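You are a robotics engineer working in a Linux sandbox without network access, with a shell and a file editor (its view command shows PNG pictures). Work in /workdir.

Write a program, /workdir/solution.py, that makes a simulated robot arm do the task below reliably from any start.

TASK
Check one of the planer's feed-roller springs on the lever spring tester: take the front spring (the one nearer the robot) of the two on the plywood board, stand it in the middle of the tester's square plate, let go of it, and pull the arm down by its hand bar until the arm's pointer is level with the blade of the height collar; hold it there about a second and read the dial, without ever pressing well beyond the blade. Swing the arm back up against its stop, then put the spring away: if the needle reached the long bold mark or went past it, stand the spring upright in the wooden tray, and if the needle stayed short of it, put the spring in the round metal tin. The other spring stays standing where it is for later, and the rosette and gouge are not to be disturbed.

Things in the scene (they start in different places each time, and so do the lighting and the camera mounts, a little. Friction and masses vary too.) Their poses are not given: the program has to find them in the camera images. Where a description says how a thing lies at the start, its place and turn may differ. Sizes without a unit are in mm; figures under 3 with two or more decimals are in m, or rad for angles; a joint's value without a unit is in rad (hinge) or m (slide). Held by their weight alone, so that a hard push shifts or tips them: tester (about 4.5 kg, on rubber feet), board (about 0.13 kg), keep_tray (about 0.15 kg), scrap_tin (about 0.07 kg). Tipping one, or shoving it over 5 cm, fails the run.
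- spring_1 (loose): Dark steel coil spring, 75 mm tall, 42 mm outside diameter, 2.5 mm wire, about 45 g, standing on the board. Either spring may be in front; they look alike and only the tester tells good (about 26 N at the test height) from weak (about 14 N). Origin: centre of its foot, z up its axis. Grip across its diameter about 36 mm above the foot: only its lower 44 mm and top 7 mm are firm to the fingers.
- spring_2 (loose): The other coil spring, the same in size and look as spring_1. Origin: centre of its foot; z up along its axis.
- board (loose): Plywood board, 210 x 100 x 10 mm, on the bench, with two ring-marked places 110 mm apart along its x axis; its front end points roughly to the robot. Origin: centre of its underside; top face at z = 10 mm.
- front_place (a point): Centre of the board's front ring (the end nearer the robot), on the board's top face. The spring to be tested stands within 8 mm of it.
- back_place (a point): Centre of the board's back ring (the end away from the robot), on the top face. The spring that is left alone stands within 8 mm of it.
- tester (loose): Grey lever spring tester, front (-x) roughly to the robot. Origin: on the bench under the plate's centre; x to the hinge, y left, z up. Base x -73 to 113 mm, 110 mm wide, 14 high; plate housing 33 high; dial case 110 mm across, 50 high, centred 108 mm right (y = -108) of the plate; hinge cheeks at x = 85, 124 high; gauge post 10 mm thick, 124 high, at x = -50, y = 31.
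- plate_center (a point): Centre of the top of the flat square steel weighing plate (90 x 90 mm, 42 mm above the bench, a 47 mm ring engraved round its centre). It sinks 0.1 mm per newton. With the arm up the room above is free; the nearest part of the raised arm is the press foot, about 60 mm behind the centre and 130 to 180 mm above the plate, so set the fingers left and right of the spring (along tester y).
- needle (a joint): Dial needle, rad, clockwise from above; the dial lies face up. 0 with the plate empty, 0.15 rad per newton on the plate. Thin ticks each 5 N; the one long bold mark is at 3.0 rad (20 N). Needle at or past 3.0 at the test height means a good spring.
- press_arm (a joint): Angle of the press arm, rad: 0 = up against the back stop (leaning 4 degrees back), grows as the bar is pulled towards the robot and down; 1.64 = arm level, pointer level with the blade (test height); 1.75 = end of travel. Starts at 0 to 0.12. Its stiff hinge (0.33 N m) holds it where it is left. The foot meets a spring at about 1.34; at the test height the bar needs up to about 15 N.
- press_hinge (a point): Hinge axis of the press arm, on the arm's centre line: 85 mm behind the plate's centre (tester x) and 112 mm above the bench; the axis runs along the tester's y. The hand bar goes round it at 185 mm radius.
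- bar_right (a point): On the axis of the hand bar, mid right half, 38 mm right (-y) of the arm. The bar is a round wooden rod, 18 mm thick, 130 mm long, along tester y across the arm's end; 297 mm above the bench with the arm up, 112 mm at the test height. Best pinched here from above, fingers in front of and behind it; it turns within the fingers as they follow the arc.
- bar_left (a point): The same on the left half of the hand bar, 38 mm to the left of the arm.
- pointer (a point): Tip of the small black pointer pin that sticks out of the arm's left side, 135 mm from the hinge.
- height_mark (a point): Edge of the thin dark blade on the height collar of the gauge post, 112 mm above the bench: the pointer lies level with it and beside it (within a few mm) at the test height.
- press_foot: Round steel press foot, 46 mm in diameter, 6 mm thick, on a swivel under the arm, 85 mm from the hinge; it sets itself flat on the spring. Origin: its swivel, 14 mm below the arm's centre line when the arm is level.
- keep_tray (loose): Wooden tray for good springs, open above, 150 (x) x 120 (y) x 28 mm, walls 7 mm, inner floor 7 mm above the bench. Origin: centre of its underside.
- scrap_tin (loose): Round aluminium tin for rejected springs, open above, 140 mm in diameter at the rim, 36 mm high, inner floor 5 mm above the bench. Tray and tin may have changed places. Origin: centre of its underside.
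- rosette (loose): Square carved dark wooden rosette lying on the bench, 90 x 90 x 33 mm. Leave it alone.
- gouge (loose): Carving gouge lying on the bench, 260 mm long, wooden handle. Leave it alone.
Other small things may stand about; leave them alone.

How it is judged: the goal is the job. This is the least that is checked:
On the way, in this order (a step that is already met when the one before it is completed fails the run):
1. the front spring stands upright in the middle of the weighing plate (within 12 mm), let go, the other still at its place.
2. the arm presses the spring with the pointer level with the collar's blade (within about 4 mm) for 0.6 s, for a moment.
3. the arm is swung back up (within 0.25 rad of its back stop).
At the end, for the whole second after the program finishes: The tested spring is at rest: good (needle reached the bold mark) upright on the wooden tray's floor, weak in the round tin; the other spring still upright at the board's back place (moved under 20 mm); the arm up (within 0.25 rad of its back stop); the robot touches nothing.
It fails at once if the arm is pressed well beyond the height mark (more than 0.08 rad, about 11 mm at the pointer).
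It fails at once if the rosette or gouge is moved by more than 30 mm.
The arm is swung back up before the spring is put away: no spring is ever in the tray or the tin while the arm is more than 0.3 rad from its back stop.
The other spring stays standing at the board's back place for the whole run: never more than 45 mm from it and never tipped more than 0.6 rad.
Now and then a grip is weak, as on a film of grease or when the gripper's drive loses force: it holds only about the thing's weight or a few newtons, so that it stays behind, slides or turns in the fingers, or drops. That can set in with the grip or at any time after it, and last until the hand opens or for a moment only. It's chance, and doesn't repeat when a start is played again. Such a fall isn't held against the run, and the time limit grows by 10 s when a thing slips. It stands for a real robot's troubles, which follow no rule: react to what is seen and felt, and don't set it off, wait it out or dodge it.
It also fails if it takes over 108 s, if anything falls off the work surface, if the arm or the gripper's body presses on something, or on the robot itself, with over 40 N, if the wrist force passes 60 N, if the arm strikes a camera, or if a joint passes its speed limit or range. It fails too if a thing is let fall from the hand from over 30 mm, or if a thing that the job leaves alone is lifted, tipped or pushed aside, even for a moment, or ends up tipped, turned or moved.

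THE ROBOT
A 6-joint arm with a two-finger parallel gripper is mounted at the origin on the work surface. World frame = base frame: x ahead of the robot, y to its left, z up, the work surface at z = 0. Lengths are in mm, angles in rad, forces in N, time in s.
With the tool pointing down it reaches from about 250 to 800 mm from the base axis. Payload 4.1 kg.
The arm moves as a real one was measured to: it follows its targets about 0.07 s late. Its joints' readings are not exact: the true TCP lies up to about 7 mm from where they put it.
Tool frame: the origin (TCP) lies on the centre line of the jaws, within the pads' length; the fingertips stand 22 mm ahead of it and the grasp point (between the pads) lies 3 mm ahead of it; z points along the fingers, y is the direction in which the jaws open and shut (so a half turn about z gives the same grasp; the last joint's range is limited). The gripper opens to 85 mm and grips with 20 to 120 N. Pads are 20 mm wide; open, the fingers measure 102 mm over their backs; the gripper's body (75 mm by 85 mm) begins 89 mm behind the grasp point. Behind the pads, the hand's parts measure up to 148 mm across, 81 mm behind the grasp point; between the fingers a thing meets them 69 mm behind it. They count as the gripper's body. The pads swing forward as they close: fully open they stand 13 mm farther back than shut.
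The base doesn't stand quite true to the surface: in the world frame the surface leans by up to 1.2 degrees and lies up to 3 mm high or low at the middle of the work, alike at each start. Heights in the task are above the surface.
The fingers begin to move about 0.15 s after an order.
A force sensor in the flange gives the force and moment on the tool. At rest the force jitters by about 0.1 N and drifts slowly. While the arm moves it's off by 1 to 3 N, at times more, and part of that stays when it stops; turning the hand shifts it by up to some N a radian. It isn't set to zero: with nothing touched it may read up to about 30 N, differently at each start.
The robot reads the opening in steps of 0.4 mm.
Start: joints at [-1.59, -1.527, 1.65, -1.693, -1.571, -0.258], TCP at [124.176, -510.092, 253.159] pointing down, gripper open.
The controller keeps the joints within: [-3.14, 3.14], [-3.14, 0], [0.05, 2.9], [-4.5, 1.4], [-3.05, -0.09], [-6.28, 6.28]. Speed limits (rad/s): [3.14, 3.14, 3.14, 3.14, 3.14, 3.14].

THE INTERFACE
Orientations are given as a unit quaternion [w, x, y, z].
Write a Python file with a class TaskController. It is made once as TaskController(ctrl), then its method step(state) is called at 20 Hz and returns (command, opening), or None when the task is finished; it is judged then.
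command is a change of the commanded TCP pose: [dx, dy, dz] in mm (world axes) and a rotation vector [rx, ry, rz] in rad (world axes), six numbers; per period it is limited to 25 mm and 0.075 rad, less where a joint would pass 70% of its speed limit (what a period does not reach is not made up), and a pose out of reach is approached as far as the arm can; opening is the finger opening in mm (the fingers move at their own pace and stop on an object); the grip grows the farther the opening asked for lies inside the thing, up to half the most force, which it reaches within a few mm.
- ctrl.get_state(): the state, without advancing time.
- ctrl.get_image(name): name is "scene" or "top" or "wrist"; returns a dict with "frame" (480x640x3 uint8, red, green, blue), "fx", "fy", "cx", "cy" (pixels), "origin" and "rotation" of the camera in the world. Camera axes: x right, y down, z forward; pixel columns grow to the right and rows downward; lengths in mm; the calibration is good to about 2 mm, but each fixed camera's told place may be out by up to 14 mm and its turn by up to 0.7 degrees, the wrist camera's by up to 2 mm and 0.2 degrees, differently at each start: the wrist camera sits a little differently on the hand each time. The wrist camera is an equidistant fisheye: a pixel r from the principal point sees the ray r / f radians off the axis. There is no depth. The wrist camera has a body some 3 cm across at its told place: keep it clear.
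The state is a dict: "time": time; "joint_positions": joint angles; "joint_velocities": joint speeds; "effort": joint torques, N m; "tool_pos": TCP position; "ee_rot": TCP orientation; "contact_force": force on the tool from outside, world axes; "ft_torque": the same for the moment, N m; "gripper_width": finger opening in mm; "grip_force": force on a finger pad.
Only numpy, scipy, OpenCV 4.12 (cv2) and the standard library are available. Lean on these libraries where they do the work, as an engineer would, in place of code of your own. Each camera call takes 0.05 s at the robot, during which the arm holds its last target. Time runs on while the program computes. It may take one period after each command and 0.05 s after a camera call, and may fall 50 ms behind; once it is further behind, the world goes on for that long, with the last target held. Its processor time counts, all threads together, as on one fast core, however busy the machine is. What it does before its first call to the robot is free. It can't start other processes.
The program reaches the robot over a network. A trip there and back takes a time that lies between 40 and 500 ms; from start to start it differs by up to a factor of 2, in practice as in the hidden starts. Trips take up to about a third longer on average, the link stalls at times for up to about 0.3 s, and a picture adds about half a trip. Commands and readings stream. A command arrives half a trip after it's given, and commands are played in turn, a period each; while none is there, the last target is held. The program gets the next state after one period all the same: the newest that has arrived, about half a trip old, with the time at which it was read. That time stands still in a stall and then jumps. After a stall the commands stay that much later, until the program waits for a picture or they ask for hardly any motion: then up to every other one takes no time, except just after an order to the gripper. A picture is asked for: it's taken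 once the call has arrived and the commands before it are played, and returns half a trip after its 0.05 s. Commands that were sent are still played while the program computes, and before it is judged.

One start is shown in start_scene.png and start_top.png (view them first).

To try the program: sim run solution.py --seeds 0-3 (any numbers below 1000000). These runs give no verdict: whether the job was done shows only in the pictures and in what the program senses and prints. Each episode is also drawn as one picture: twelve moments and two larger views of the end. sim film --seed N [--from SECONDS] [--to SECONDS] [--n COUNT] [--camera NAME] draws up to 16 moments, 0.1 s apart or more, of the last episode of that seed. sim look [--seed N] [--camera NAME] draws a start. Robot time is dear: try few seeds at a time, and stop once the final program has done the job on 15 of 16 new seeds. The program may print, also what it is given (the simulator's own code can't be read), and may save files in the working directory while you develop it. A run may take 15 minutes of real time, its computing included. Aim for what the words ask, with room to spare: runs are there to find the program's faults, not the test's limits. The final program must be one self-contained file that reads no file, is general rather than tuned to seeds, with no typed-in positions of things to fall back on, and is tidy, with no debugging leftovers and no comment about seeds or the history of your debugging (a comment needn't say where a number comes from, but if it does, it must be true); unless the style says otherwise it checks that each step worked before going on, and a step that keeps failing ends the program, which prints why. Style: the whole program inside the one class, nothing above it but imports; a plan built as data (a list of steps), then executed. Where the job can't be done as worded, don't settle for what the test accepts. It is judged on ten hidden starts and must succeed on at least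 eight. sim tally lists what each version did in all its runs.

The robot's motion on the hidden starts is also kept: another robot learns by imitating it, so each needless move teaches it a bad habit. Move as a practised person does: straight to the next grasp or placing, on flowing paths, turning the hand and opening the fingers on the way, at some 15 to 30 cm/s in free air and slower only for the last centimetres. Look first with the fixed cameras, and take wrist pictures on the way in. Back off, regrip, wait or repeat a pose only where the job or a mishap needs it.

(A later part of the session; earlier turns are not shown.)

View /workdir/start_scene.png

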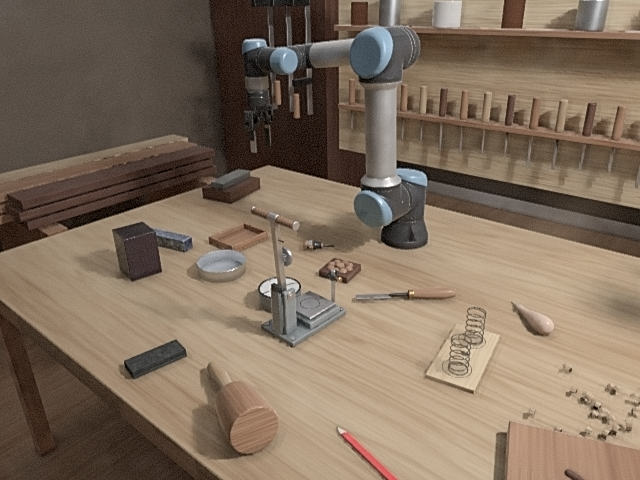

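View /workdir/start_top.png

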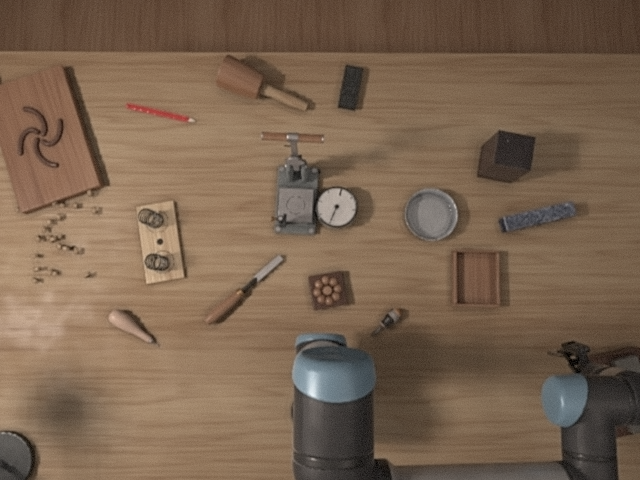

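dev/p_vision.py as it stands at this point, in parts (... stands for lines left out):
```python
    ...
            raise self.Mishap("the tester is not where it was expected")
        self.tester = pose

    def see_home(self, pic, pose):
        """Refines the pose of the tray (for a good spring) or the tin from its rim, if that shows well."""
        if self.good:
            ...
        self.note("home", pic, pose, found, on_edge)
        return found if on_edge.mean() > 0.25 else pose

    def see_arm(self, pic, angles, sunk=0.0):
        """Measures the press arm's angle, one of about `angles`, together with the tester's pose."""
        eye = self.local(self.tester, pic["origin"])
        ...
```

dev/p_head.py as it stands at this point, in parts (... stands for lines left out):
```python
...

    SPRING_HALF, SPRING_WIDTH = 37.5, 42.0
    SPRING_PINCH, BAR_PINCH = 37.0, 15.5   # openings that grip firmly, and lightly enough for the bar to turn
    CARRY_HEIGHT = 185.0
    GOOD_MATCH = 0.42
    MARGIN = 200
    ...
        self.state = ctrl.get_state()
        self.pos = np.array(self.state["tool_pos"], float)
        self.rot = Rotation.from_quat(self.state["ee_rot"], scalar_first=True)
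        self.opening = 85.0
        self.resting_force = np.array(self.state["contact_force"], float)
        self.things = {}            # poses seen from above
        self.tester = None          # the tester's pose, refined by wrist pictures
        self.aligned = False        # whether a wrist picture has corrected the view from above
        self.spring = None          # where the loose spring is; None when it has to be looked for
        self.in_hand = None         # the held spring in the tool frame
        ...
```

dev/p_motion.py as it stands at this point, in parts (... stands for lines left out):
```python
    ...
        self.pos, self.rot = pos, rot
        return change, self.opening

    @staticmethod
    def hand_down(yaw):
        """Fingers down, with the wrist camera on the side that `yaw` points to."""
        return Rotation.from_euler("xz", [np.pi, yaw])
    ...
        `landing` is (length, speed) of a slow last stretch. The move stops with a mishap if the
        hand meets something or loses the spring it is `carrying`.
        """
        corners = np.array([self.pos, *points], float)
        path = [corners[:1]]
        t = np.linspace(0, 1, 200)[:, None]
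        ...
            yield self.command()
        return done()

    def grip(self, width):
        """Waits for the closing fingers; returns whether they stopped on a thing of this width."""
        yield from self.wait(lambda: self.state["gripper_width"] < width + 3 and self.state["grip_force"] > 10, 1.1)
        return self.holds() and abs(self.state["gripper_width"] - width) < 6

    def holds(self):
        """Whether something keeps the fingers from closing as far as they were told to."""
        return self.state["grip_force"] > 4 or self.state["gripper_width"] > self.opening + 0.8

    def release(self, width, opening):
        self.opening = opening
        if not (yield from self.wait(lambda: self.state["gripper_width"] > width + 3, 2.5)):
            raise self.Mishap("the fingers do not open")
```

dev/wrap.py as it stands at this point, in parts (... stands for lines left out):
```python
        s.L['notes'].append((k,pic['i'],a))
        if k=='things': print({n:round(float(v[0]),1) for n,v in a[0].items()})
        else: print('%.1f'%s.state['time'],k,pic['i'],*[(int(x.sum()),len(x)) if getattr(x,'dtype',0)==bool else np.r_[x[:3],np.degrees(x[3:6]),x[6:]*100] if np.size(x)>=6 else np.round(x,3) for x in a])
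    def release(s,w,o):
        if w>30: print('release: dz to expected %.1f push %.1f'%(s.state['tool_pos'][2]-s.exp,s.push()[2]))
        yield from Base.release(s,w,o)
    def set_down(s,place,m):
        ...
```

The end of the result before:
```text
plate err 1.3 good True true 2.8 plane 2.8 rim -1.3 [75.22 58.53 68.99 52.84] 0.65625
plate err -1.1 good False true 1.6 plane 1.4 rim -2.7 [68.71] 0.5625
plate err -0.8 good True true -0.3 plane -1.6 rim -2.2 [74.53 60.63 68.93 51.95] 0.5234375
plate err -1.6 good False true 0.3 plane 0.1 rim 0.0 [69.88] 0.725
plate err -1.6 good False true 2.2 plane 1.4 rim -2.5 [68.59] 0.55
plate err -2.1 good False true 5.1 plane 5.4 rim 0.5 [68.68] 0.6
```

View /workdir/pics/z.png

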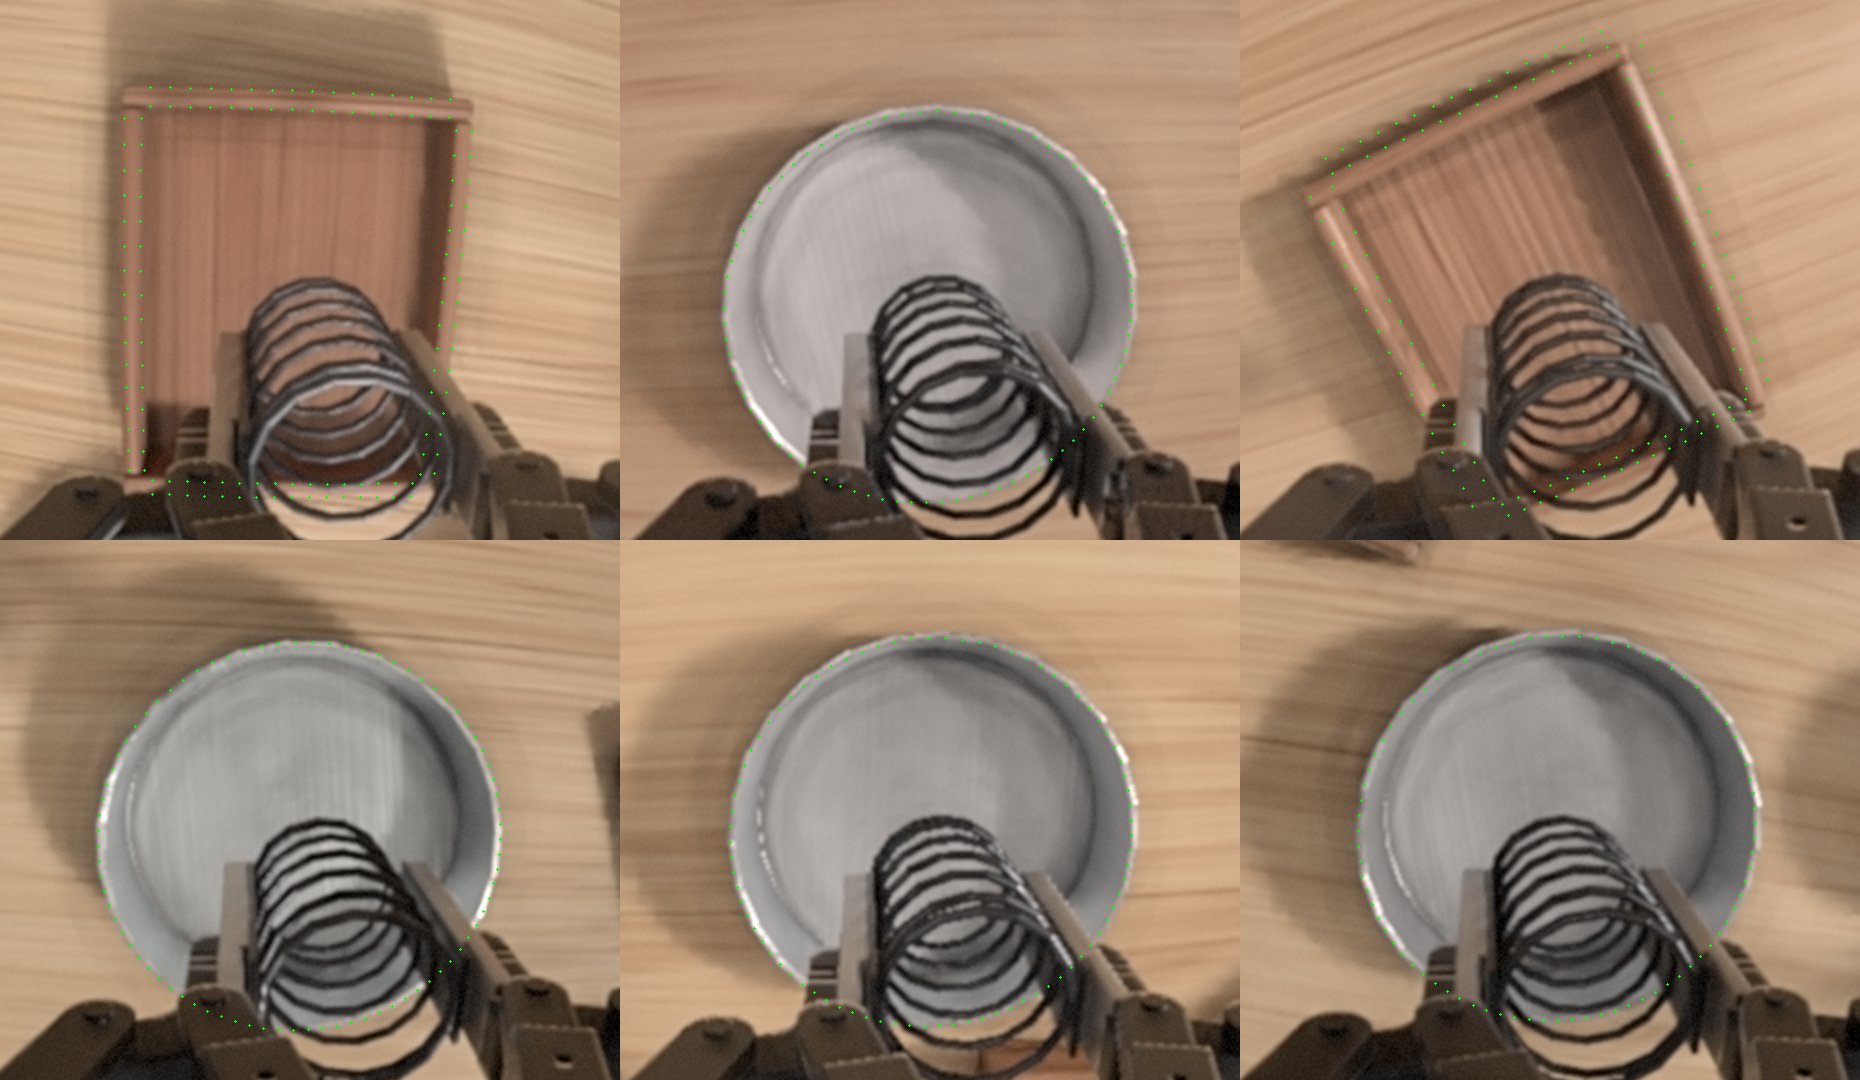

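```bash
cd /workdir; python3 - <<'E'
def rep(s,a,b):
    assert a in s,a
    return s.replace(a,b)
s=open('dev/p_vision.py').read()
a=s.index("    def see_home"); b=s.index("    def see_arm"); s=s[:a]+s[b:]
s=rep(s,'''            self.resting_force = np.array(self.state["contact_force"], float)
''','''            self.resting_force = np.array(self.state["contact_force"], float)
            self.paused = True
''')
open('dev/p_vision.py','w').write(s)

s=open('dev/p_steps.py').read()
s=rep(s,'''        name, depth = ("tray", 7) if self.good else ("tin", 5)
        home = self.things[name]
        home[2] = self.bench_height(home)
        yield from self.carry(home[:3] + 110 * self.UP)
        pic = self.picture("wrist")
        home[:] = self.see_home(pic, home)
        self.see_held_spring(pic)
        floor = self.world(home, [0, 0, depth])
''','''        home, depth = (self.things["tray"], 7) if self.good else (self.things["tin"], 5)
        floor = np.r_[home[:2], self.bench_height(home) + depth]
        yield from self.carry(floor + 100 * self.UP)
        self.see_held_spring(self.picture("wrist"))
''').replace("(floor, 3)","(floor, 3.5)").replace("self.PLATE), 2.5)","self.PLATE), 2)")
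s=rep(s,'''        normal = self.axes(self.tester)[:, 2]
        return self.tester[2] - (point[:2] - self.tester[:2]) @''','''        normal = self.axes(self.bench)[:, 2]
        return self.bench[2] - (point[:2] - self.bench[:2]) @''')
s=rep(s,'''self.tester = self.things["tester"].copy()''','''self.tester = self.bench = self.things["tester"].copy()''')
s=rep(s,'''        self.see_tester(pic, 18)
''','''        self.see_tester(pic, 18)
        self.bench = self.tester
''')
s=rep(s,'''        if self.spring is None:
            yield from self.search_spring()
        if self.spring[1][2] < 0.9:''','''        if self.has_spring():
            return
        if self.spring is None:
            yield from self.search_spring()
        if self.spring[1][2] < 0.9:''')
s=rep(s,'''        if self.spring is None:
            yield from self.search_spring()
        if not self.is_put_away():
            yield from self.pick_spring()
''','''        if self.spring is None and not self.has_spring():
            yield from self.search_spring()
        if not self.is_put_away():
            yield from self.pick_spring()

    def has_spring(self):
        return self.opening == self.SPRING_PINCH and self.holds()
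''')
s=rep(s,'''        if self.spring is not None:
            return
        home''','''        if self.is_put_away():
            return
        home''')
s=rep(s,'''    def is_put_away(self):
''','''    def is_put_away(self):
        if self.spring is None:
            return False
''')
s=rep(s,'''        doubt, spread = (10, (4, 0.02)) if self.aligned else (32, (7, 0.015))
        seen, axis, match = self.see_spring(self.picture("wrist"), middle, axis, doubt,
                                            spread if axis[2] > 0.99 else (5, 0.1))
''','''        stands = axis[2] > 0.9
        doubt, spread = (12, (2.5, 0.02 if stands else 0.1)) if self.aligned else (32, (7, 0.015))
        seen, axis, match = self.see_spring(self.picture("wrist"), middle, axis, doubt, spread)
''').replace("0 if axis[2] > 0.9 else -5","0 if stands else -5")
s=rep(s,'''            raise self.Mishap("the fingers missed the spring")''','''            yield from self.release(self.SPRING_WIDTH)
            raise self.Mishap("the fingers have no firm hold of the spring")''')
s=rep(s,"the fingers missed the bar","the fingers have no firm hold of the bar")
s=s.replace("_WIDTH, 62)","_WIDTH)").replace("max(self.opening, 62)","max(self.opening, self.AJAR)").replace("(0, 62)","(0, self.AJAR)")
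s=rep(s,"self.ARM_LEVEL + 0.02, landing","self.ARM_LEVEL + 0.03, landing")
s=rep(s,'''"""Pulls the arm down to about level, then levels it by what the camera measures."""
        yield from self.take_bar()
''','''"""Pulls the arm down to about level, then levels it by what the camera measures."""
        yield from self.take_bar()
        # The bar rolls up the pads as it turns, so the hand has to go a little farther than the arm.
''')
s=rep(s,"                # The bar rolls up the pads a little as it turns, so the hand goes a little farther.\n","")
s=rep(s,"> 0.008:","> 0.01:")
s=rep(s,"look_at_bar(0.5)","look_at_bar(0.7)")
s=rep(s,"np.arange(max(self.arm - doubt, -0.02), self.arm + doubt, 0.008)","np.arange(max(self.arm - doubt, -0.02), min(self.arm + doubt, 1.77), 0.008)")
s=rep(s,"        height = self.CARRY_HEIGHT if max(start[1], end[1]) > 15 else 140\n","").replace("start[2] < height - 50","start[2] < self.CARRY_HEIGHT - 30").replace("height + 10))","self.CARRY_HEIGHT + 10))").replace("max(height, min(start[2], end[2]))","max(self.CARRY_HEIGHT - 15, min(start[2], end[2]))")
s=rep(s,"fingers=[(0.2, 85)]","fingers=[(0, 85)]")
s=rep(s,"        self.spring = middle, axis\n        off_centre = np.linalg.norm(self.local(self.tester, middle)[:2])","        self.spring = np.r_[seen[:2], middle[2]], axis\n        off_centre = np.linalg.norm(self.local(self.tester, seen)[:2])")
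s=rep(s,"        middle, axis, match = self.see_spring(pic, middle, axis, 14","        seen, axis, match = self.see_spring(pic, middle, axis, 14")
open('dev/p_steps.py','w').write(s)

s=open('dev/p_motion.py').read()
a=s.index("    def grip("); b=s.index("    def holds(")
s=s[:a]+'''    def grip(self, width):
        """Waits for the closing fingers; returns whether they press firmly on a thing of this width."""
        def firm():
            return abs(self.state["gripper_width"] - width) < 4 and self.state["grip_force"] > 12

        return (yield from self.wait(firm, 1.4))

'''+s[b:]
s=rep(s,'''width, opening):
        self.opening = opening''','''width):
        self.opening = self.AJAR''')
s=rep(s,'''        corners = np.array([self.pos''','''        self.catch_up()
        corners = np.array([self.pos''')
s=rep(s,'''    @staticmethod
    def hand_down''','''    def catch_up(self):
        """After a pause, takes the resting hand's pose as the target: the robot may have cut commands short."""
        if self.paused:
            self.state = self.ctrl.get_state()
            if np.abs(self.state["joint_velocities"]).max() < 0.005:
                self.pos = np.array(self.state["tool_pos"], float)
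                self.rot = Rotation.from_quat(self.state["ee_rot"], scalar_first=True)
        self.paused = False

    @staticmethod
    def hand_down''')
open('dev/p_motion.py','w').write(s)
s=open('dev/p_head.py').read()
s=rep(s,"    CARRY_HEIGHT","    AJAR = 62.0\n    CARRY_HEIGHT")
s=rep(s,"        self.opening = 85.0\n","        self.opening = 85.0\n        self.paused = False\n")
s=rep(s,"        self.aligned = False ","        self.bench = None           # a pose whose xy plane is the bench's top\n        self.aligned = False ")
open('dev/p_head.py','w').write(s)
s=open('dev/wrap.py').read()
s=s.replace("def release(s,w,o)","def release(s,w)").replace("release(s,w,o)","release(s,w)").replace("if w>30:","if w>30 and hasattr(s,'exp'):")
s+='''    def catch_up(s):
        if s.paused:
            st=s.ctrl.get_state(); d=np.linalg.norm(st['tool_pos']-s.pos); v=np.abs(st['joint_velocities']).max()
            if d>.3 or v>.005: print('   sync d=%.1f v=%.3f'%(d,v))
        Base.catch_up(s)
'''
open('dev/wrap.py','w').write(s)
E
cat > dev/drop.py <<'E'
W=TaskController
class TaskController(W):
    n=0; k=None; left=0
    def step(s,st):
        r=W.step(s,st)
        if r is None: return r
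        if s.k is None and hasattr(s,'name'):
            s.k=int(s.name.split('_')[-1][:-4]); s.when=WHEN[s.k%len(WHEN)]; print('drop plan',s.when)
        if s.k is not None and s.opening==s.SPRING_PINCH and st['grip_force']>20 and (s.good is not None)==s.when[0]:
            s.n+=1
            if s.n==s.when[1]: s.left=s.when[2]; print('DROP at',s.local(s.tester,s.pos))
        if s.left>0: s.left-=1; return r[0],46.
        return r
E
sh dev/mk.sh d; (cat dev/run.py; echo "WHEN=[(False,14,6),(True,18,6),(False,9,6)]"; cat dev/drop.py) > dev/rund.py; sim run dev/rund.py --seeds 6-8
```

```text
seed 6: stopped at 13.82 s: the arm or the gripper's body pressed on something with over 40 N (arm forearm on press_foot_c0) (13.82 s, 0.83 s of it while the program computed)
  peaks (forces smoothed over 0.04 s; joint_speed as a share of its limit): {'wrist_N': 7.15, 'joint_speed': 0.7}
  printed:
    /workdir/data/r_d_87026.pkl
    {'tester': 2.8, 'tin': 1.8, 'tray': 1.9, 'board': 2.3, 'front spring': 2.4, 'back spring': 2.0}
    drop plan (False, 9, 6)
    4.9 spring 1 [446.68 428.32  55.81] [-0.01 -0.01  1.  ] 2.392 0.808
    DROP at [-108.54  409.5   147.88]
    Mishap in 'stand it on the plate': the spring slipped out of the fingers.
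    8.4 spring 2 [452.69 303.11  35.76] [0.01 1.   0.02] 0.412 0.879
    8.4 spring 2 [452.69 303.14  35.59] [0.01 1.   0.02] 0.408 0.88
    8.4 spring 2 [452.7  303.17  35.55] [0.01 1.   0.02] 0.414 0.878
    8.4 spring 2 [451.78 303.63  34.41] [0.05 1.   0.03] 0.503 0.806
    8.4 spring 2 [453.18 302.32  37.45] [-0.03  1.    0.02] 0.248 0.82
    9.0 spring 3 [452.86 303.27  35.38] [0.01 1.   0.02] 0.403 0.881
    10.8 spring 4 [452.24 303.25  34.78] [0.01 1.   0.01] 0.514 0.859
seed 7: stopped at 33.24 s: the arm or the gripper's body pressed on something with over 40 N (arm wrist2 on table_c0) (33.24 s, 2.95 s of it while the program computed)
  peaks (forces smoothed over 0.04 s; joint_speed as a share of its limit): {'wrist_N': 20.62, 'joint_speed': 0.7}
  printed:
    /workdir/data/r_d_44179.pkl
    {'tester': 5.9, 'tin': 1.8, 'tray': 2.4, 'board': 2.7, 'front spring': 3.3, 'back spring': 2.7}
    drop plan (True, 18, 6)
    4.2 spring 1 [482.07 308.45  55.47] [-0.01 -0.01  1.  ] -0.442 0.815
    7.0 tester 2 [560.31 162.25   9.38   2.59  -0.93   0.93] (151, 186)
    7.0 spring 2 [537.66 188.28 194.08] [-0.01 -0.01  1.  ] -0.134 0.866
    in hand [ 1.45  0.82 -1.11  0.01 -0.   -1.  ]
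    release: dz to expected -0.8 push 4.4
    11.2 arm 3 [561.55 163.43  10.07   2.89  -0.95   0.84  -0.16] (192, 341) (56, 155)
    11.2 spring 3 [561.44 159.58  88.53] [-0.02  0.    1.  ] 5.803 0.772
    15.2 arm 4 [562.72 162.23   9.32   2.42  -0.93   1.01 163.11] (195, 341) (75, 155)
      hand 1.670 arm 1.631 needle 3.71 [ 0.41 -0.5 ] [-13.89  -6.61  13.07]
    16.1 arm 5 [562.78 162.24   9.29   2.42  -0.96   1.02 163.03] (195, 341) (74, 155)
      hand 1.670 arm 1.630 needle 3.71 [ 0.41 -0.5 ] [-14.36  -6.74  13.24]
    The dial shows 24.7 N with the arm at 1.630: a good spring.
    21.1 spring 6 [559.03 158.58  88.48] [-0.01 -0.    1.  ] -0.11 0.705
    DROP at [  -3.26 -124.8   169.28]
    Mishap in 'put it away': the spring slipped out of the fingers.
    25.0 spring 7 [355.04  -7.06  32.16] [-0.2   0.98 -0.01] 2.5 0.237
    25.0 spring 7 [367.24  -1.04  30.7 ] [-0.56  0.83 -0.  ] 3.025 0.246
    25.0 spring 7 [357.63 -30.04  25.15] [-0.19  0.98 -0.02] 2.982 0.157
    25.0 spring 7 [367.36  -1.25  31.09] [-0.57  0.82  0.  ] 3.025 0.247
    25.0 spring 7 [365.8  -18.15  17.49] [-0.38  0.92 -0.04] 6.043 0.191
    25.0 spring 7 [566.63 -87.78  30.55] [-0.02  1.    0.02] 3.29 0.809
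    25.0 spring 7 [566.68 -87.78  30.5 ] [-0.02  1.    0.02] 3.285 0.809
    25.0 spring 7 [566.87 -87.6   29.61] [-0.02  1.    0.02] 3.268 0.809
    25.0 spring 7 [566.65 -87.7   30.05] [-0.03  1.    0.01] 3.282 0.803
    25.0 spring 7 [ 570.14 -109.21   31.21] [-0.14  0.99 -0.03] 0.162 0.441
    25.8 spring 8 [566.75 -87.79  30.29] [-0.02  1.    0.01] 3.282 0.823
    27.5 spring 9 [568.9  -83.77  32.32] [-0.01  1.   -0.01] 3.352 0.869
    31.3 spring 10 [445.94 191.05 169.47] [-0.    0.01  1.  ] 3.95 0.102
    31.3 spring 10 [463.21 269.87 140.36] [0.   0.02 1.  ] 3.068 0.217
    31.3 spring 10 [483.56 384.36 158.98] [-0.    0.18  0.98] -0.025 -0.03
    31.3 spring 10 [477.17 320.2  148.88] [ 0.01 -0.18  0.98] 0.656 0.212
    31.3 spring 10 [482.63 346.17 139.62] [-0.01 -0.51  0.86] 4.892 0.17
    31.3 spring 10 [476.53 323.24 140.79] [-0.03 -0.53  0.84] 5.857 0.235
    in hand [0.   0.82 5.   0.86 0.01 0.52]
       sync d=39.4 v=0.001
seed 8: stopped at 43.44 s: the force at the wrist passed 60 N (43.44 s, 12.82 s of it while the program computed)
  peaks (forces smoothed over 0.04 s; joint_speed as a share of its limit): {'wrist_N': 67.05, 'joint_speed': 0.7}
  printed:
    /workdir/data/r_d_85181.pkl
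    {'tester': 4.9, 'tin': 1.8, 'tray': 2.1, 'board': 2.9, 'front spring': 4.6, 'back spring': 2.7}
    drop plan (False, 9, 6)
    4.7 spring 1 [463.92 326.51  55.31] [-0.01 -0.01  1.  ] 0.52 0.804
    DROP at [-47.03 239.57 121.93]
    Mishap in 'stand it on the plate': the spring slipped out of the fingers.
    8.0 spring 2 [458.98 414.07  35.29] [-0.71  0.7  -0.01] 3.873 0.846
    8.0 spring 2 [458.92 413.86  35.51] [-0.71  0.71 -0.  ] 3.879 0.846
    8.0 spring 2 [450.88 425.62  32.04] [-0.71  0.7  -0.  ] 2.816 0.536
    8.0 spring 2 [456.14 408.78  36.83] [-0.57  0.82 -0.01] 2.658 0.457
    8.0 spring 2 [456.22 409.02  36.41] [-0.57  0.82 -0.01] 2.622 0.459
    8.7 spring 3 [464.58 411.52  32.6 ] [ 0.71 -0.71  0.01] 0.802 0.082
    8.7 spring 3 [565.32 519.25  36.52] [-0.71  0.7  -0.  ] 4.868 0.722
    8.7 spring 3 [565.22 519.27  36.35] [-0.71  0.71  0.  ] 4.891 0.721
    8.7 spring 3 [565.21 518.98  36.75] [-0.71  0.7   0.  ] 4.87 0.722
    8.7 spring 3 [547.66 530.93  36.25] [-0.82  0.57  0.07] 1.61 0.44
    8.7 spring 3 [556.28 518.46  39.05] [-0.82  0.57  0.07] 2.096 0.48
    9.3 spring 4 [559.55 514.3   36.2 ] [ 0.71 -0.71 -0.  ] 5.464 0.064
    9.3 spring 4 [560.11  38.8   35.77] [-0.19  0.98 -0.02] 4.785 0.344
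    9.3 spring 4 [563.31  32.82  33.43] [-0.18  0.98 -0.01] 2.329 0.31
    9.3 spring 4 [547.61  23.81  34.38] [-0.21  0.98 -0.04] 5.398 0.302
    9.3 spring 4 [569.39  45.89  35.4 ] [-0.03  1.   -0.01] 1.419 0.302
    9.3 spring 4 [570.01  45.41  33.68] [-0.03  1.   -0.01] 1.384 0.305
    9.3 spring 4 [603.79 -18.12  85.1 ] [-0.93  0.37 -0.02] 1.348 0.221
    9.3 spring 4 [574.35  12.75  73.47] [ 1.  0. -0.] 3.91 0.234
    9.3 spring 4 [571.07  13.25  74.08] [ 1.    0.02 -0.  ] 2.601 0.225
    9.3 spring 4 [581.11   2.32  88.28] [-0.98  0.2  -0.01] 5.515 0.25
    9.3 spring 4 [571.65  15.33  80.16] [ 1.  0. -0.] 4.656 0.229
    9.3 spring 4 [325.03 189.28  22.77] [0.83 0.55 0.  ] 0.07 0.188
    9.3 spring 4 [310.22 185.53  28.39] [ 0.58  0.82 -0.01] 2.823 0.229
    9.3 spring 4 [344.36 209.69  22.82] [-0.71  0.71 -0.  ] 4.709 0.191
    9.3 spring 4 [323.83 194.29  22.72] [0.56 0.83 0.  ] 3.919 0.184
    9.3 spring 4 [324.96 193.53  22.52] [ 0.55  0.83 -0.  ] 3.953 0.185
    9.3 spring 4 [352.26  14.3   22.5 ] [-0.  1. -0.] 2.372 0.193
    9.3 spring 4 [334.29  27.37  33.84] [-0.03  0.03  1.  ] 1.505 0.285
    9.3 spring 4 [341.92   9.46  20.74] [-0.39  0.92 -0.  ] 0.867 0.207
    9.3 spring 4 [335.13  32.68  22.68] [-0.38  0.93  0.01] 5.363 0.174
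    9.3 spring 4 [350.26  40.46  28.81] [-0.71  0.71  0.  ] 2.357 0.174
    9.3 spring 4 [522.92 -23.38  23.22] [ 1. -0.  0.] 1.476 0.221
    9.3 spring 4 [492.45 -32.73  29.54] [ 0.98  0.19 -0.01] 0.84 0.22
    9.3 spring 4 [487.62 -35.13  28.67] [ 0.98  0.2  -0.  ] 4.73 0.217
    9.3 spring 4 [496.22 -36.87  22.8 ] [ 0.98  0.2  -0.01] 1.595 0.218
    9.3 spring 4 [522.68 -34.06  29.48] [-0.98  0.2  -0.  ] -0.032 0.208
    9.3 spring 4 [499.57 -56.1   78.81] [ 0.56  0.83 -0.  ] 5.498 0.241
    9.3 spring 4 [497.44 -52.63  86.34] [ 0.56  0.83 -0.01] 5.5 0.246
    9.3 spring 4 [516.9  -38.19  72.69] [ 0.56  0.83 -0.  ] 4.766 0.207
    9.3 spring 4 [528.62 -42.17  78.57] [0.18 0.98 0.02] 2.003 0.2
    9.3 spring 4 [520.49 -29.6   72.78] [ 0.71  0.71 -0.  ] 3.142 0.182
    9.3 spring 4 [485.51 117.25  64.41] [-0.37  0.93 -0.  ] 2.304 0.207
    9.3 spring 4 [484.78 117.18  64.36] [-0.38  0.93 -0.  ] 2.359 0.207
    9.3 spring 4 [489.91 119.76  70.83] [-0.2   0.98 -0.  ] 2.373 0.204
    9.3 spring 4 [487.1  118.11  81.51] [ 0.01  1.   -0.02] 3.259 0.239
    9.3 spring 4 [489.79 121.45  70.76] [-0.2   0.98 -0.01] 3.154 0.206
    9.3 spring 4 [255.3  481.42  22.83] [-0.2   0.98 -0.  ] -0.005 0.172
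    9.3 spring 4 [271.56 470.3   22.33] [ 0.7   0.71 -0.  ] -0.034 0.17
    9.3 spring 4 [269.52 468.61  22.01] [ 0.7   0.71 -0.01] 5.557 0.165
    9.3 spring 4 [273.61 463.02  38.07] [-0.7   0.71 -0.  ] 4.902 0.198
    9.3 spring 4 [249.27 499.    54.46] [-0.06 -0.02  1.  ] 1.083 0.317
    9.3 spring 4 [236.13 432.14  23.17] [ 0.7   0.71 -0.  ] 3.889 0.18
    9.3 spring 4 [235.35 430.05  22.02] [ 0.59  0.81 -0.04] 2.459 0.202
    9.3 spring 4 [230.13 407.24  39.82] [-0.  0.  1.] 1.712 0.195
    9.3 spring 4 [235.78 432.64  22.82] [ 0.71  0.71 -0.  ] 3.927 0.18
    9.3 spring 4 [234.63 431.16  21.  ] [ 0.59  0.8  -0.04] 2.443 0.204
    9.3 spring 4 [610.21 610.55  20.48] [-0.56  0.83 -0.01] 4.624 0.288
    9.3 spring 4 [612.74 615.14  21.11] [-0.39  0.92  0.  ] 0.292 0.365
    9.3 spring 4 [612.24 612.53  23.04] [-0.38  0.93  0.  ] 0.72 0.383
    9.3 spring 4 [592.49 612.75  28.69] [-0.71  0.71  0.  ] 1.574 0.286
    9.3 spring 4 [612.74 615.14  21.11] [-0.39  0.92  0.  ] 0.292 0.365
    13.3 spring 5 [343.71  35.66  20.51] [-0.21  0.98  0.03] 4.727 0.239
    13.3 spring 5 [318.22  28.85  31.09] [-0.21  0.98  0.01] 0.892 0.22
    13.3 spring 5 [319.62  28.99  35.23] [-0.22  0.98  0.01] 0.804 0.225
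    13.3 spring 5 [321.63  49.6   27.06] [-0.03  1.    0.03] 2.46 0.208
    13.3 spring 5 [362.92  34.12  20.64] [1.   0.01 0.01] 1.563 0.215
    13.3 spring 5 [343.56 204.48  44.44] [-0.05 -0.02  1.  ] 2.421 0.264
    13.3 spring 5 [343.77 204.22  44.54] [-0.06 -0.03  1.  ] 2.547 0.264
    13.3 spring 5 [343.66 204.25  44.56] [-0.05 -0.02  1.  ] 2.227 0.267
    13.3 spring 5 [353.31 198.91  22.69] [-0.71  0.71 -0.  ] 0.79 0.237
    13.3 spring 5 [345.34 207.07  28.59] [-0.7   0.71  0.  ] 4.679 0.225
    13.3 spring 5 [655.64 120.39  51.31] [-0.   -0.03  1.  ] 1.645 0.283
    13.3 spring 5 [655.17 120.26  49.12] [ 0.   -0.03  1.  ] 0.813 0.285
    13.3 spring 5 [638.47 117.86  53.94] [ 0.02 -0.03  1.  ] 4.061 0.267
    13.3 spring 5 [655.71 120.28  20.69] [1.   0.08 0.04] 5.034 0.301
    13.3 spring 5 [656.68 120.58  19.67] [1.   0.07 0.04] 5.187 0.296
    13.3 spring 5 [705.14 759.02  22.1 ] [ 0.98  0.19 -0.03] 1.599 0.478
    13.3 spring 5 [707.63 763.66  18.83] [ 0.98  0.16 -0.06] 1.531 0.507
    13.3 spring 5 [687.79 781.54  30.67] [ 0.7   0.71 -0.  ] 0.804 0.529
    13.3 spring 5 [707.85 764.74  18.51] [ 0.98  0.16 -0.06] 1.694 0.508
    13.3 spring 5 [699.47 747.07  21.83] [ 0.7   0.71 -0.04] 5.05 0.363
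    13.3 spring 5 [484.7  -28.22  79.75] [0.92 0.38 0.  ] 1.595 0.205
    13.3 spring 5 [482.28 -20.1   72.56] [0.98 0.2  0.  ] 0.781 0.216
    13.3 spring 5 [525.1  -13.86  79.14] [0.39 0.92 0.  ] 0.023 0.203
    13.3 spring 5 [513.77  10.45  72.84] [0. 1. 0.] 1.519 0.222
    13.3 spring 5 [482.88  -5.57  73.01] [ 1. -0. -0.] 1.542 0.202
    13.3 spring 5 [612.66 -41.65  78.78] [-0.92  0.38  0.01] 3.77 0.243
    13.3 spring 5 [608.48 -28.78  84.55] [1.   0.01 0.03] 2.584 0.241
    13.3 spring 5 [571.18 -19.61  72.56] [-0.71  0.7   0.02] 3.123 0.192
    13.3 spring 5 [592.25 -12.04  72.12] [-0.19  0.98  0.01] 1.606 0.226
    13.3 spring 5 [593.38 -15.5   73.2 ] [-0.01  1.    0.  ] 0.755 0.222
    13.3 spring 5 [472.81 134.87  49.88] [ 1.   -0.02 -0.  ] 0.139 0.271
    13.3 spring 5 [472.49 134.86  51.65] [ 1.   -0.01 -0.01] 0.091 0.278
    13.3 spring 5 [475.79 139.91  42.67] [-0.98  0.19 -0.01] 2.428 0.273
    13.3 spring 5 [498.68 102.4   33.04] [ 0.98  0.19 -0.04] 4.988 0.272
    13.3 spring 5 [476.41  97.03  42.01] [ 0.98  0.2  -0.01] 1.678 0.266
    13.3 spring 5 [231.46 433.88  23.62] [ 0.71  0.71 -0.  ] 2.446 0.216
    13.3 spring 5 [231.46 433.88  23.62] [ 0.71  0.71 -0.  ] 2.446 0.216
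    13.3 spring 5 [191.33 462.53  42.27] [ 0. -0.  1.] 3.769 0.201
    13.3 spring 5 [190.52 443.68  24.88] [ 0.57  0.82 -0.02] 5.204 0.221
    13.3 spring 5 [231.46 433.88  23.62] [ 0.71  0.71 -0.  ] 2.446 0.216
    13.3 spring 5 [527.79  27.88  54.3 ] [0.01 0.04 1.  ] 0.987 0.291
    13.3 spring 5 [527.47  28.05  55.55] [0.01 0.04 1.  ] 0.435 0.296
    13.3 spring 5 [527.59  28.11  54.88] [0.01 0.03 1.  ] 0.615 0.28
    13.3 spring 5 [540.56  24.4   37.61] [ 0.01  1.   -0.01] -0.018 0.19
    13.3 spring 5 [535.25  26.8   35.32] [ 0.98  0.17 -0.03] 1.617 0.195
    15.8 spring 6 [688.49 787.88  25.63] [-0.7  -0.71  0.01] 4.121 0.534
    16.1 spring 7 [688.5  787.89  25.62] [-0.7  -0.71  0.01] 3.146 0.528
    Mishap in 'pick up the front spring': the spring is not where it was expected.
       sync d=276.9 v=0.001
    22.3 spring 9 [214.66 441.72  21.38] [-0.71  0.71 -0.02] 0.054 0.195
    22.3 spring 9 [221.29 453.52  27.59] [-0.7   0.71 -0.03] 0.958 0.193
    22.3 spring 9 [222.07 454.39  28.92] [-0.7   0.71 -0.03] 0.904 0.198
    22.3 spring 9 [185.69 449.01  22.54] [-0.19  0.98 -0.  ] 2.36 0.186
    22.3 spring 9 [185.63 449.1   22.82] [-0.2   0.98 -0.  ] 2.357 0.184
    22.3 spring 9 [440.38 674.72  36.12] [0.98 0.21 0.03] 2.326 0.228
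    22.3 spring 9 [447.1  664.67  21.97] [ 1.   -0.   -0.02] 1.419 0.188
    22.3 spring 9 [440.6  672.02  34.78] [0.98 0.19 0.  ] 2.321 0.198
    22.3 spring 9 [428.55 694.33  22.32] [ 0.98  0.2  -0.  ] 0.68 0.201
    22.3 spring 9 [447.3  664.78  21.73] [ 1.   -0.   -0.02] 1.337 0.187
    22.3 spring 9 [268.84 491.26  33.65] [-0.72  0.69 -0.04] 5.569 0.234
    22.3 spring 9 [268.84 491.23  33.89] [-0.72  0.69 -0.04] 5.543 0.234
    22.3 spring 9 [274.47 484.15  35.16] [-0.71  0.7  -0.01] 1.552 0.216
    22.3 spring 9 [269.38 499.39  21.94] [-0.83  0.56 -0.01] 2.382 0.215
    22.3 spring 9 [275.32 495.48  22.14] [-0.83  0.56 -0.01] 5.498 0.231
    22.3 spring 9 [211.65 955.14  30.77] [-0.02  1.    0.03] 5.913 0.299
    22.3 spring 9 [202.51 960.55  25.78] [-0.19  0.98  0.03] 5.934 0.299
    22.3 spring 9 [210.76 938.47  55.65] [0.05 0.08 1.  ] 7.158 0.394
    22.3 spring 9 [211.76 977.78  19.96] [ 1.   -0.04  0.06] 0.262 0.36
    22.3 spring 9 [211.2  978.4   19.35] [ 1.   -0.04  0.05] -0.032 0.357
    22.3 spring 9 [343.69 685.74  23.41] [0.83 0.55 0.01] 3.135 0.216
    22.3 spring 9 [353.26 683.57  22.63] [ 0.98  0.19 -0.  ] -0.022 0.224
    22.3 spring 9 [353.   688.42  22.06] [0.84 0.55 0.  ] 0.838 0.233
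    22.3 spring 9 [363.71 685.94  22.64] [1.   0.01 0.01] 5.542 0.194
    22.3 spring 9 [371.08 682.8   35.59] [0.98 0.2  0.  ] 3.876 0.179
    22.3 spring 9 [368.09 610.69  33.57] [0.91 0.41 0.05] 3.027 0.243
    22.3 spring 9 [328.83 618.09  38.13] [ 1.    0.01 -0.05] 3.222 0.218
    22.3 spring 9 [380.68 615.63  21.37] [0.92 0.4  0.01] 0.833 0.179
    22.3 spring 9 [373.06 613.94  23.01] [0.84 0.55 0.03] 3.043 0.234
    22.3 spring 9 [371.47 613.16  24.24] [0.84 0.54 0.03] 2.562 0.246
    22.3 spring 9 [390.7  366.69  21.66] [-0.98  0.2   0.01] 5.488 0.293
    22.3 spring 9 [390.49 366.95  21.8 ] [-0.98  0.2   0.  ] 5.492 0.291
    22.3 spring 9 [387.02 340.25  18.9 ] [-0.11  0.99  0.02] 5.673 0.328
    22.3 spring 9 [391.51 366.72  22.  ] [-0.98  0.19  0.01] 4.926 0.283
    22.3 spring 9 [389.16 363.46  22.81] [ 1.   -0.01 -0.03] 3.815 0.228
       sync d=165.3 v=0.001
    27.7 spring 10 [343.2   35.75  21.31] [-0.21  0.98  0.02] 4.705 0.233
    27.7 spring 10 [317.84  28.81  29.75] [-0.21  0.98  0.01] 1.469 0.226
    27.7 spring 10 [317.74  28.76  28.52] [-0.21  0.98  0.01] 1.487 0.226
    27.7 spring 10 [364.09   9.74  57.19] [0.03 0.01 1.  ] 1.479 0.203
    27.7 spring 10 [362.6   34.44  21.95] [1.   0.02 0.01] 1.57 0.221
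    27.7 spring 10 [343.02 204.63  42.14] [-0.05 -0.02  1.  ] 2.193 0.271
    27.7 spring 10 [343.02 204.63  42.14] [-0.05 -0.02  1.  ] 2.193 0.271
    27.7 spring 10 [353.05 198.64  22.68] [-0.7   0.71 -0.01] 0.786 0.245
    27.7 spring 10 [343.02 204.63  42.14] [-0.05 -0.02  1.  ] 2.193 0.271
    27.7 spring 10 [345.96 204.93  34.12] [-0.7   0.71  0.  ] 4.619 0.224
    27.7 spring 10 [705.63 757.08  22.28] [ 0.98  0.18 -0.03] 2.424 0.497
    27.7 spring 10 [706.1  758.45  22.64] [ 0.98  0.16 -0.07] 1.848 0.538
    27.7 spring 10 [708.12 764.37  17.97] [ 0.98  0.18 -0.04] 1.584 0.523
    27.7 spring 10 [689.02 789.47  23.21] [0.69 0.73 0.01] -0.162 0.523
    27.7 spring 10 [697.1  743.79  22.19] [ 0.71  0.71 -0.  ] 4.733 0.323
    27.7 spring 10 [498.39  98.4   66.47] [-0.01 -0.01  1.  ] 1.155 0.318
    27.7 spring 10 [498.39  98.4   66.47] [-0.01 -0.01  1.  ] 1.155 0.318
    27.7 spring 10 [472.68 135.1   49.55] [ 1.   -0.01 -0.  ] 0.091 0.259
    27.7 spring 10 [498.39  98.4   66.47] [-0.01 -0.01  1.  ] 1.155 0.318
    27.7 spring 10 [476.28  96.42  42.34] [ 0.98  0.2  -0.01] 1.63 0.272
    27.7 spring 10 [487.08 -30.65  72.12] [ 0.92  0.39 -0.01] 1.612 0.215
    27.7 spring 10 [481.89 -19.88  73.53] [ 0.98  0.2  -0.  ] 0.744 0.216
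    27.7 spring 10 [525.   -13.7   79.87] [0.39 0.92 0.  ] -0.001 0.204
    27.7 spring 10 [524.97  10.41  87.09] [0.01 1.   0.01] 1.691 0.208
    27.7 spring 10 [506.71   7.08  85.03] [-0.19  0.98  0.01] 0.039 0.206
    27.7 spring 10 [613.15 -42.88  77.98] [-0.92  0.38 -0.01] 3.259 0.244
    27.7 spring 10 [575.79 -27.39  71.61] [0.01 1.   0.01] 1.504 0.185
    27.7 spring 10 [592.14 -11.79  72.65] [-0.2   0.98  0.01] 1.593 0.221
    27.7 spring 10 [571.48 -19.61  71.98] [-0.71  0.7   0.02] 3.115 0.192
    27.7 spring 10 [611.98 -30.79  74.59] [ 1.   -0.    0.01] 2.384 0.223
    27.7 spring 10 [230.83 434.56  22.38] [ 0.72  0.7  -0.01] 2.473 0.218
    27.7 spring 10 [231.02 433.69  23.42] [ 0.71  0.71 -0.  ] 2.413 0.217
    27.7 spring 10 [229.59 436.99  19.19] [ 0.71  0.71 -0.  ] 2.442 0.222
    27.7 spring 10 [224.88 413.84  31.42] [ 0.58  0.81 -0.04] 2.199 0.206
    27.7 spring 10 [217.32 422.57  22.74] [-0.55  0.83  0.  ] 5.602 0.193
    27.7 spring 10 [638.32 117.65  45.31] [0. 0. 1.] 3.142 0.261
    27.7 spring 10 [641.16 118.48  39.35] [ 0. -0.  1.] 3.141 0.258
    27.7 spring 10 [642.26 118.66  36.79] [0.01 0.   1.  ] 2.89 0.262
    27.7 spring 10 [694.75 105.98  29.58] [-0.36  0.93 -0.01] 0.152 0.268
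    27.7 spring 10 [656.23 121.58  44.3 ] [-0.26  0.96 -0.03] 2.108 0.325
    27.7 spring 10 [534.15  28.85  53.25] [0.02 0.04 1.  ] 0.586 0.3
    27.7 spring 10 [534.03  29.21  66.59] [0.   0.03 1.  ] 0.284 0.278
    27.7 spring 10 [534.15  28.85  53.25] [0.02 0.04 1.  ] 0.586 0.3
    27.7 spring 10 [536.04  26.3   34.13] [ 0.98  0.18 -0.04] 4.112 0.192
    27.7 spring 10 [516.52  24.32  50.63] [ 0.98  0.21 -0.02] 2.886 0.171
    30.1 spring 11 [706.24 758.57  22.54] [-0.98 -0.16  0.07] 1.567 0.539
    Mishap in 'pick up the front spring': the spring is not where it was expected.
       sync d=235.5 v=0.002
    36.1 spring 13 [214.37 448.62  27.1 ] [-0.83  0.56 -0.01] 1.509 0.234
    36.1 spring 13 [214.44 449.34  28.77] [-0.83  0.56 -0.  ] 1.572 0.23
    36.1 spring 13 [214.41 448.96  27.93] [-0.83  0.56 -0.01] 1.538 0.232
    36.1 spring 13 [192.03 473.97  22.76] [-0.7   0.71  0.03] 5.351 0.184
    36.1 spring 13 [193.28 473.3   22.45] [-0.7   0.71  0.04] 4.747 0.187
    36.1 spring 13 [442.25 675.27  36.01] [0.98 0.2  0.  ] 3.18 0.262
    36.1 spring 13 [441.79 674.92  36.92] [0.98 0.2  0.01] 3.138 0.267
    36.1 spring 13 [441.91 676.08  36.14] [ 0.98  0.2  -0.  ] 3.143 0.253
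    36.1 spring 13 [450.06 688.26  33.02] [0.92 0.38 0.03] 5.709 0.198
    36.1 spring 13 [442.85 667.22  38.58] [1.   0.   0.02] 3.839 0.187
    36.1 spring 13 [544.31 773.5   22.66] [0.92 0.4  0.01] 2.48 0.318
    36.1 spring 13 [561.76 762.48  17.95] [-0.18  0.98 -0.12] 5.511 0.555
    36.1 spring 13 [541.67 771.42  25.01] [ 0.92  0.39 -0.  ] 2.227 0.311
    36.1 spring 13 [561.76 762.48  17.95] [-0.18  0.98 -0.12] 5.511 0.555
    36.1 spring 13 [540.19 764.91  26.89] [0.97 0.22 0.  ] 1.109 0.269
    36.1 spring 13 [163.18 966.77  30.35] [ 1.   -0.02  0.03] 3.918 0.367
    36.1 spring 13 [162.23 975.12  23.93] [ 1.   -0.04  0.03] 5.478 0.377
    36.1 spring 13 [162.23 975.12  23.93] [ 1.   -0.04  0.03] 5.478 0.377
    36.1 spring 13 [154.89 938.15  22.48] [-0.2   0.98 -0.  ] 5.639 0.188
    36.1 spring 13 [150.26 937.71  24.2 ] [-0.    1.   -0.03] 5.811 0.202
    36.1 spring 13 [362.97 620.46  34.8 ] [0.93 0.38 0.  ] 1.506 0.173
    36.1 spring 13 [369.47 608.48  34.68] [0.92 0.39 0.04] 3.161 0.261
    36.1 spring 13 [372.49 614.33  23.02] [0.84 0.54 0.04] 3.165 0.275
    36.1 spring 13 [367.29 629.86  23.87] [0.98 0.2  0.  ] 3.176 0.195
    36.1 spring 13 [371.78 613.69  23.38] [0.84 0.54 0.04] 2.786 0.274
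    36.1 spring 13 [352.93 682.42  28.49] [ 0.98  0.19 -0.01] 0.767 0.226
    36.1 spring 13 [377.12 713.65  37.11] [ 1.   -0.01  0.03] 5.641 0.211
    36.1 spring 13 [354.19 689.25  22.81] [0.83 0.56 0.  ] 1.567 0.207
    36.1 spring 13 [352.23 679.42  35.47] [ 0.98  0.2  -0.02] 1.387 0.228
    36.1 spring 13 [368.4  716.41  37.7 ] [ 1.   -0.02  0.01] 1.75 0.197
    36.1 spring 13 [372.88 740.91  25.48] [0.92 0.4  0.02] 5.647 0.272
    36.1 spring 13 [370.56 735.57  36.2 ] [0.92 0.39 0.01] 0.106 0.275
    36.1 spring 13 [371.33 742.07  23.72] [0.93 0.38 0.01] 4.715 0.27
    36.1 spring 13 [358.18 719.93  20.31] [0.37 0.93 0.  ] 0.751 0.185
    36.1 spring 13 [381.84 739.24  19.81] [-0.97  0.24 -0.01] 0.512 0.226
    36.1 spring 13 [247.41 511.12  22.83] [-0.71  0.71  0.  ] 0.771 0.168
    36.1 spring 13 [239.85 515.41  22.73] [-0.71  0.71  0.  ] 4.679 0.168
    36.1 spring 13 [250.5  528.69  22.52] [-0.98  0.2   0.02] 2.322 0.155
    36.1 spring 13 [241.49 515.59  22.7 ] [-0.71  0.71 -0.  ] 3.941 0.167
    36.1 spring 13 [242.65 516.06  39.77] [0. 0. 1.] 5.538 0.139
    38.9 spring 14 [566.25 767.42  11.89] [ 0.18 -0.98  0.11] 2.073 0.587
    39.2 spring 15 [570.76 769.01   7.34] [ 0.16 -0.98  0.14] 3.254 0.566
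    39.5 spring 16 [568.25 767.87  10.03] [ 0.11 -0.98  0.18] 2.961 0.587
    40.0 spring 17 [568.25 767.87  10.03] [ 0.11 -0.98  0.18] 3.142 0.584
       sync d=139.7 v=0.001
    42.2 spring 18 [546.3  753.95  13.72] [ 0.03 -0.96  0.27] 5.191 0.813
       sync d=167.8 v=0.001
seed 6 drawn, picture: /workdir/pics/film_32_6.png
seed 7 drawn, picture: /workdir/pics/film_32_7.png
seed 8 drawn, picture: /workdir/pics/film_32_8.png
3 run
```

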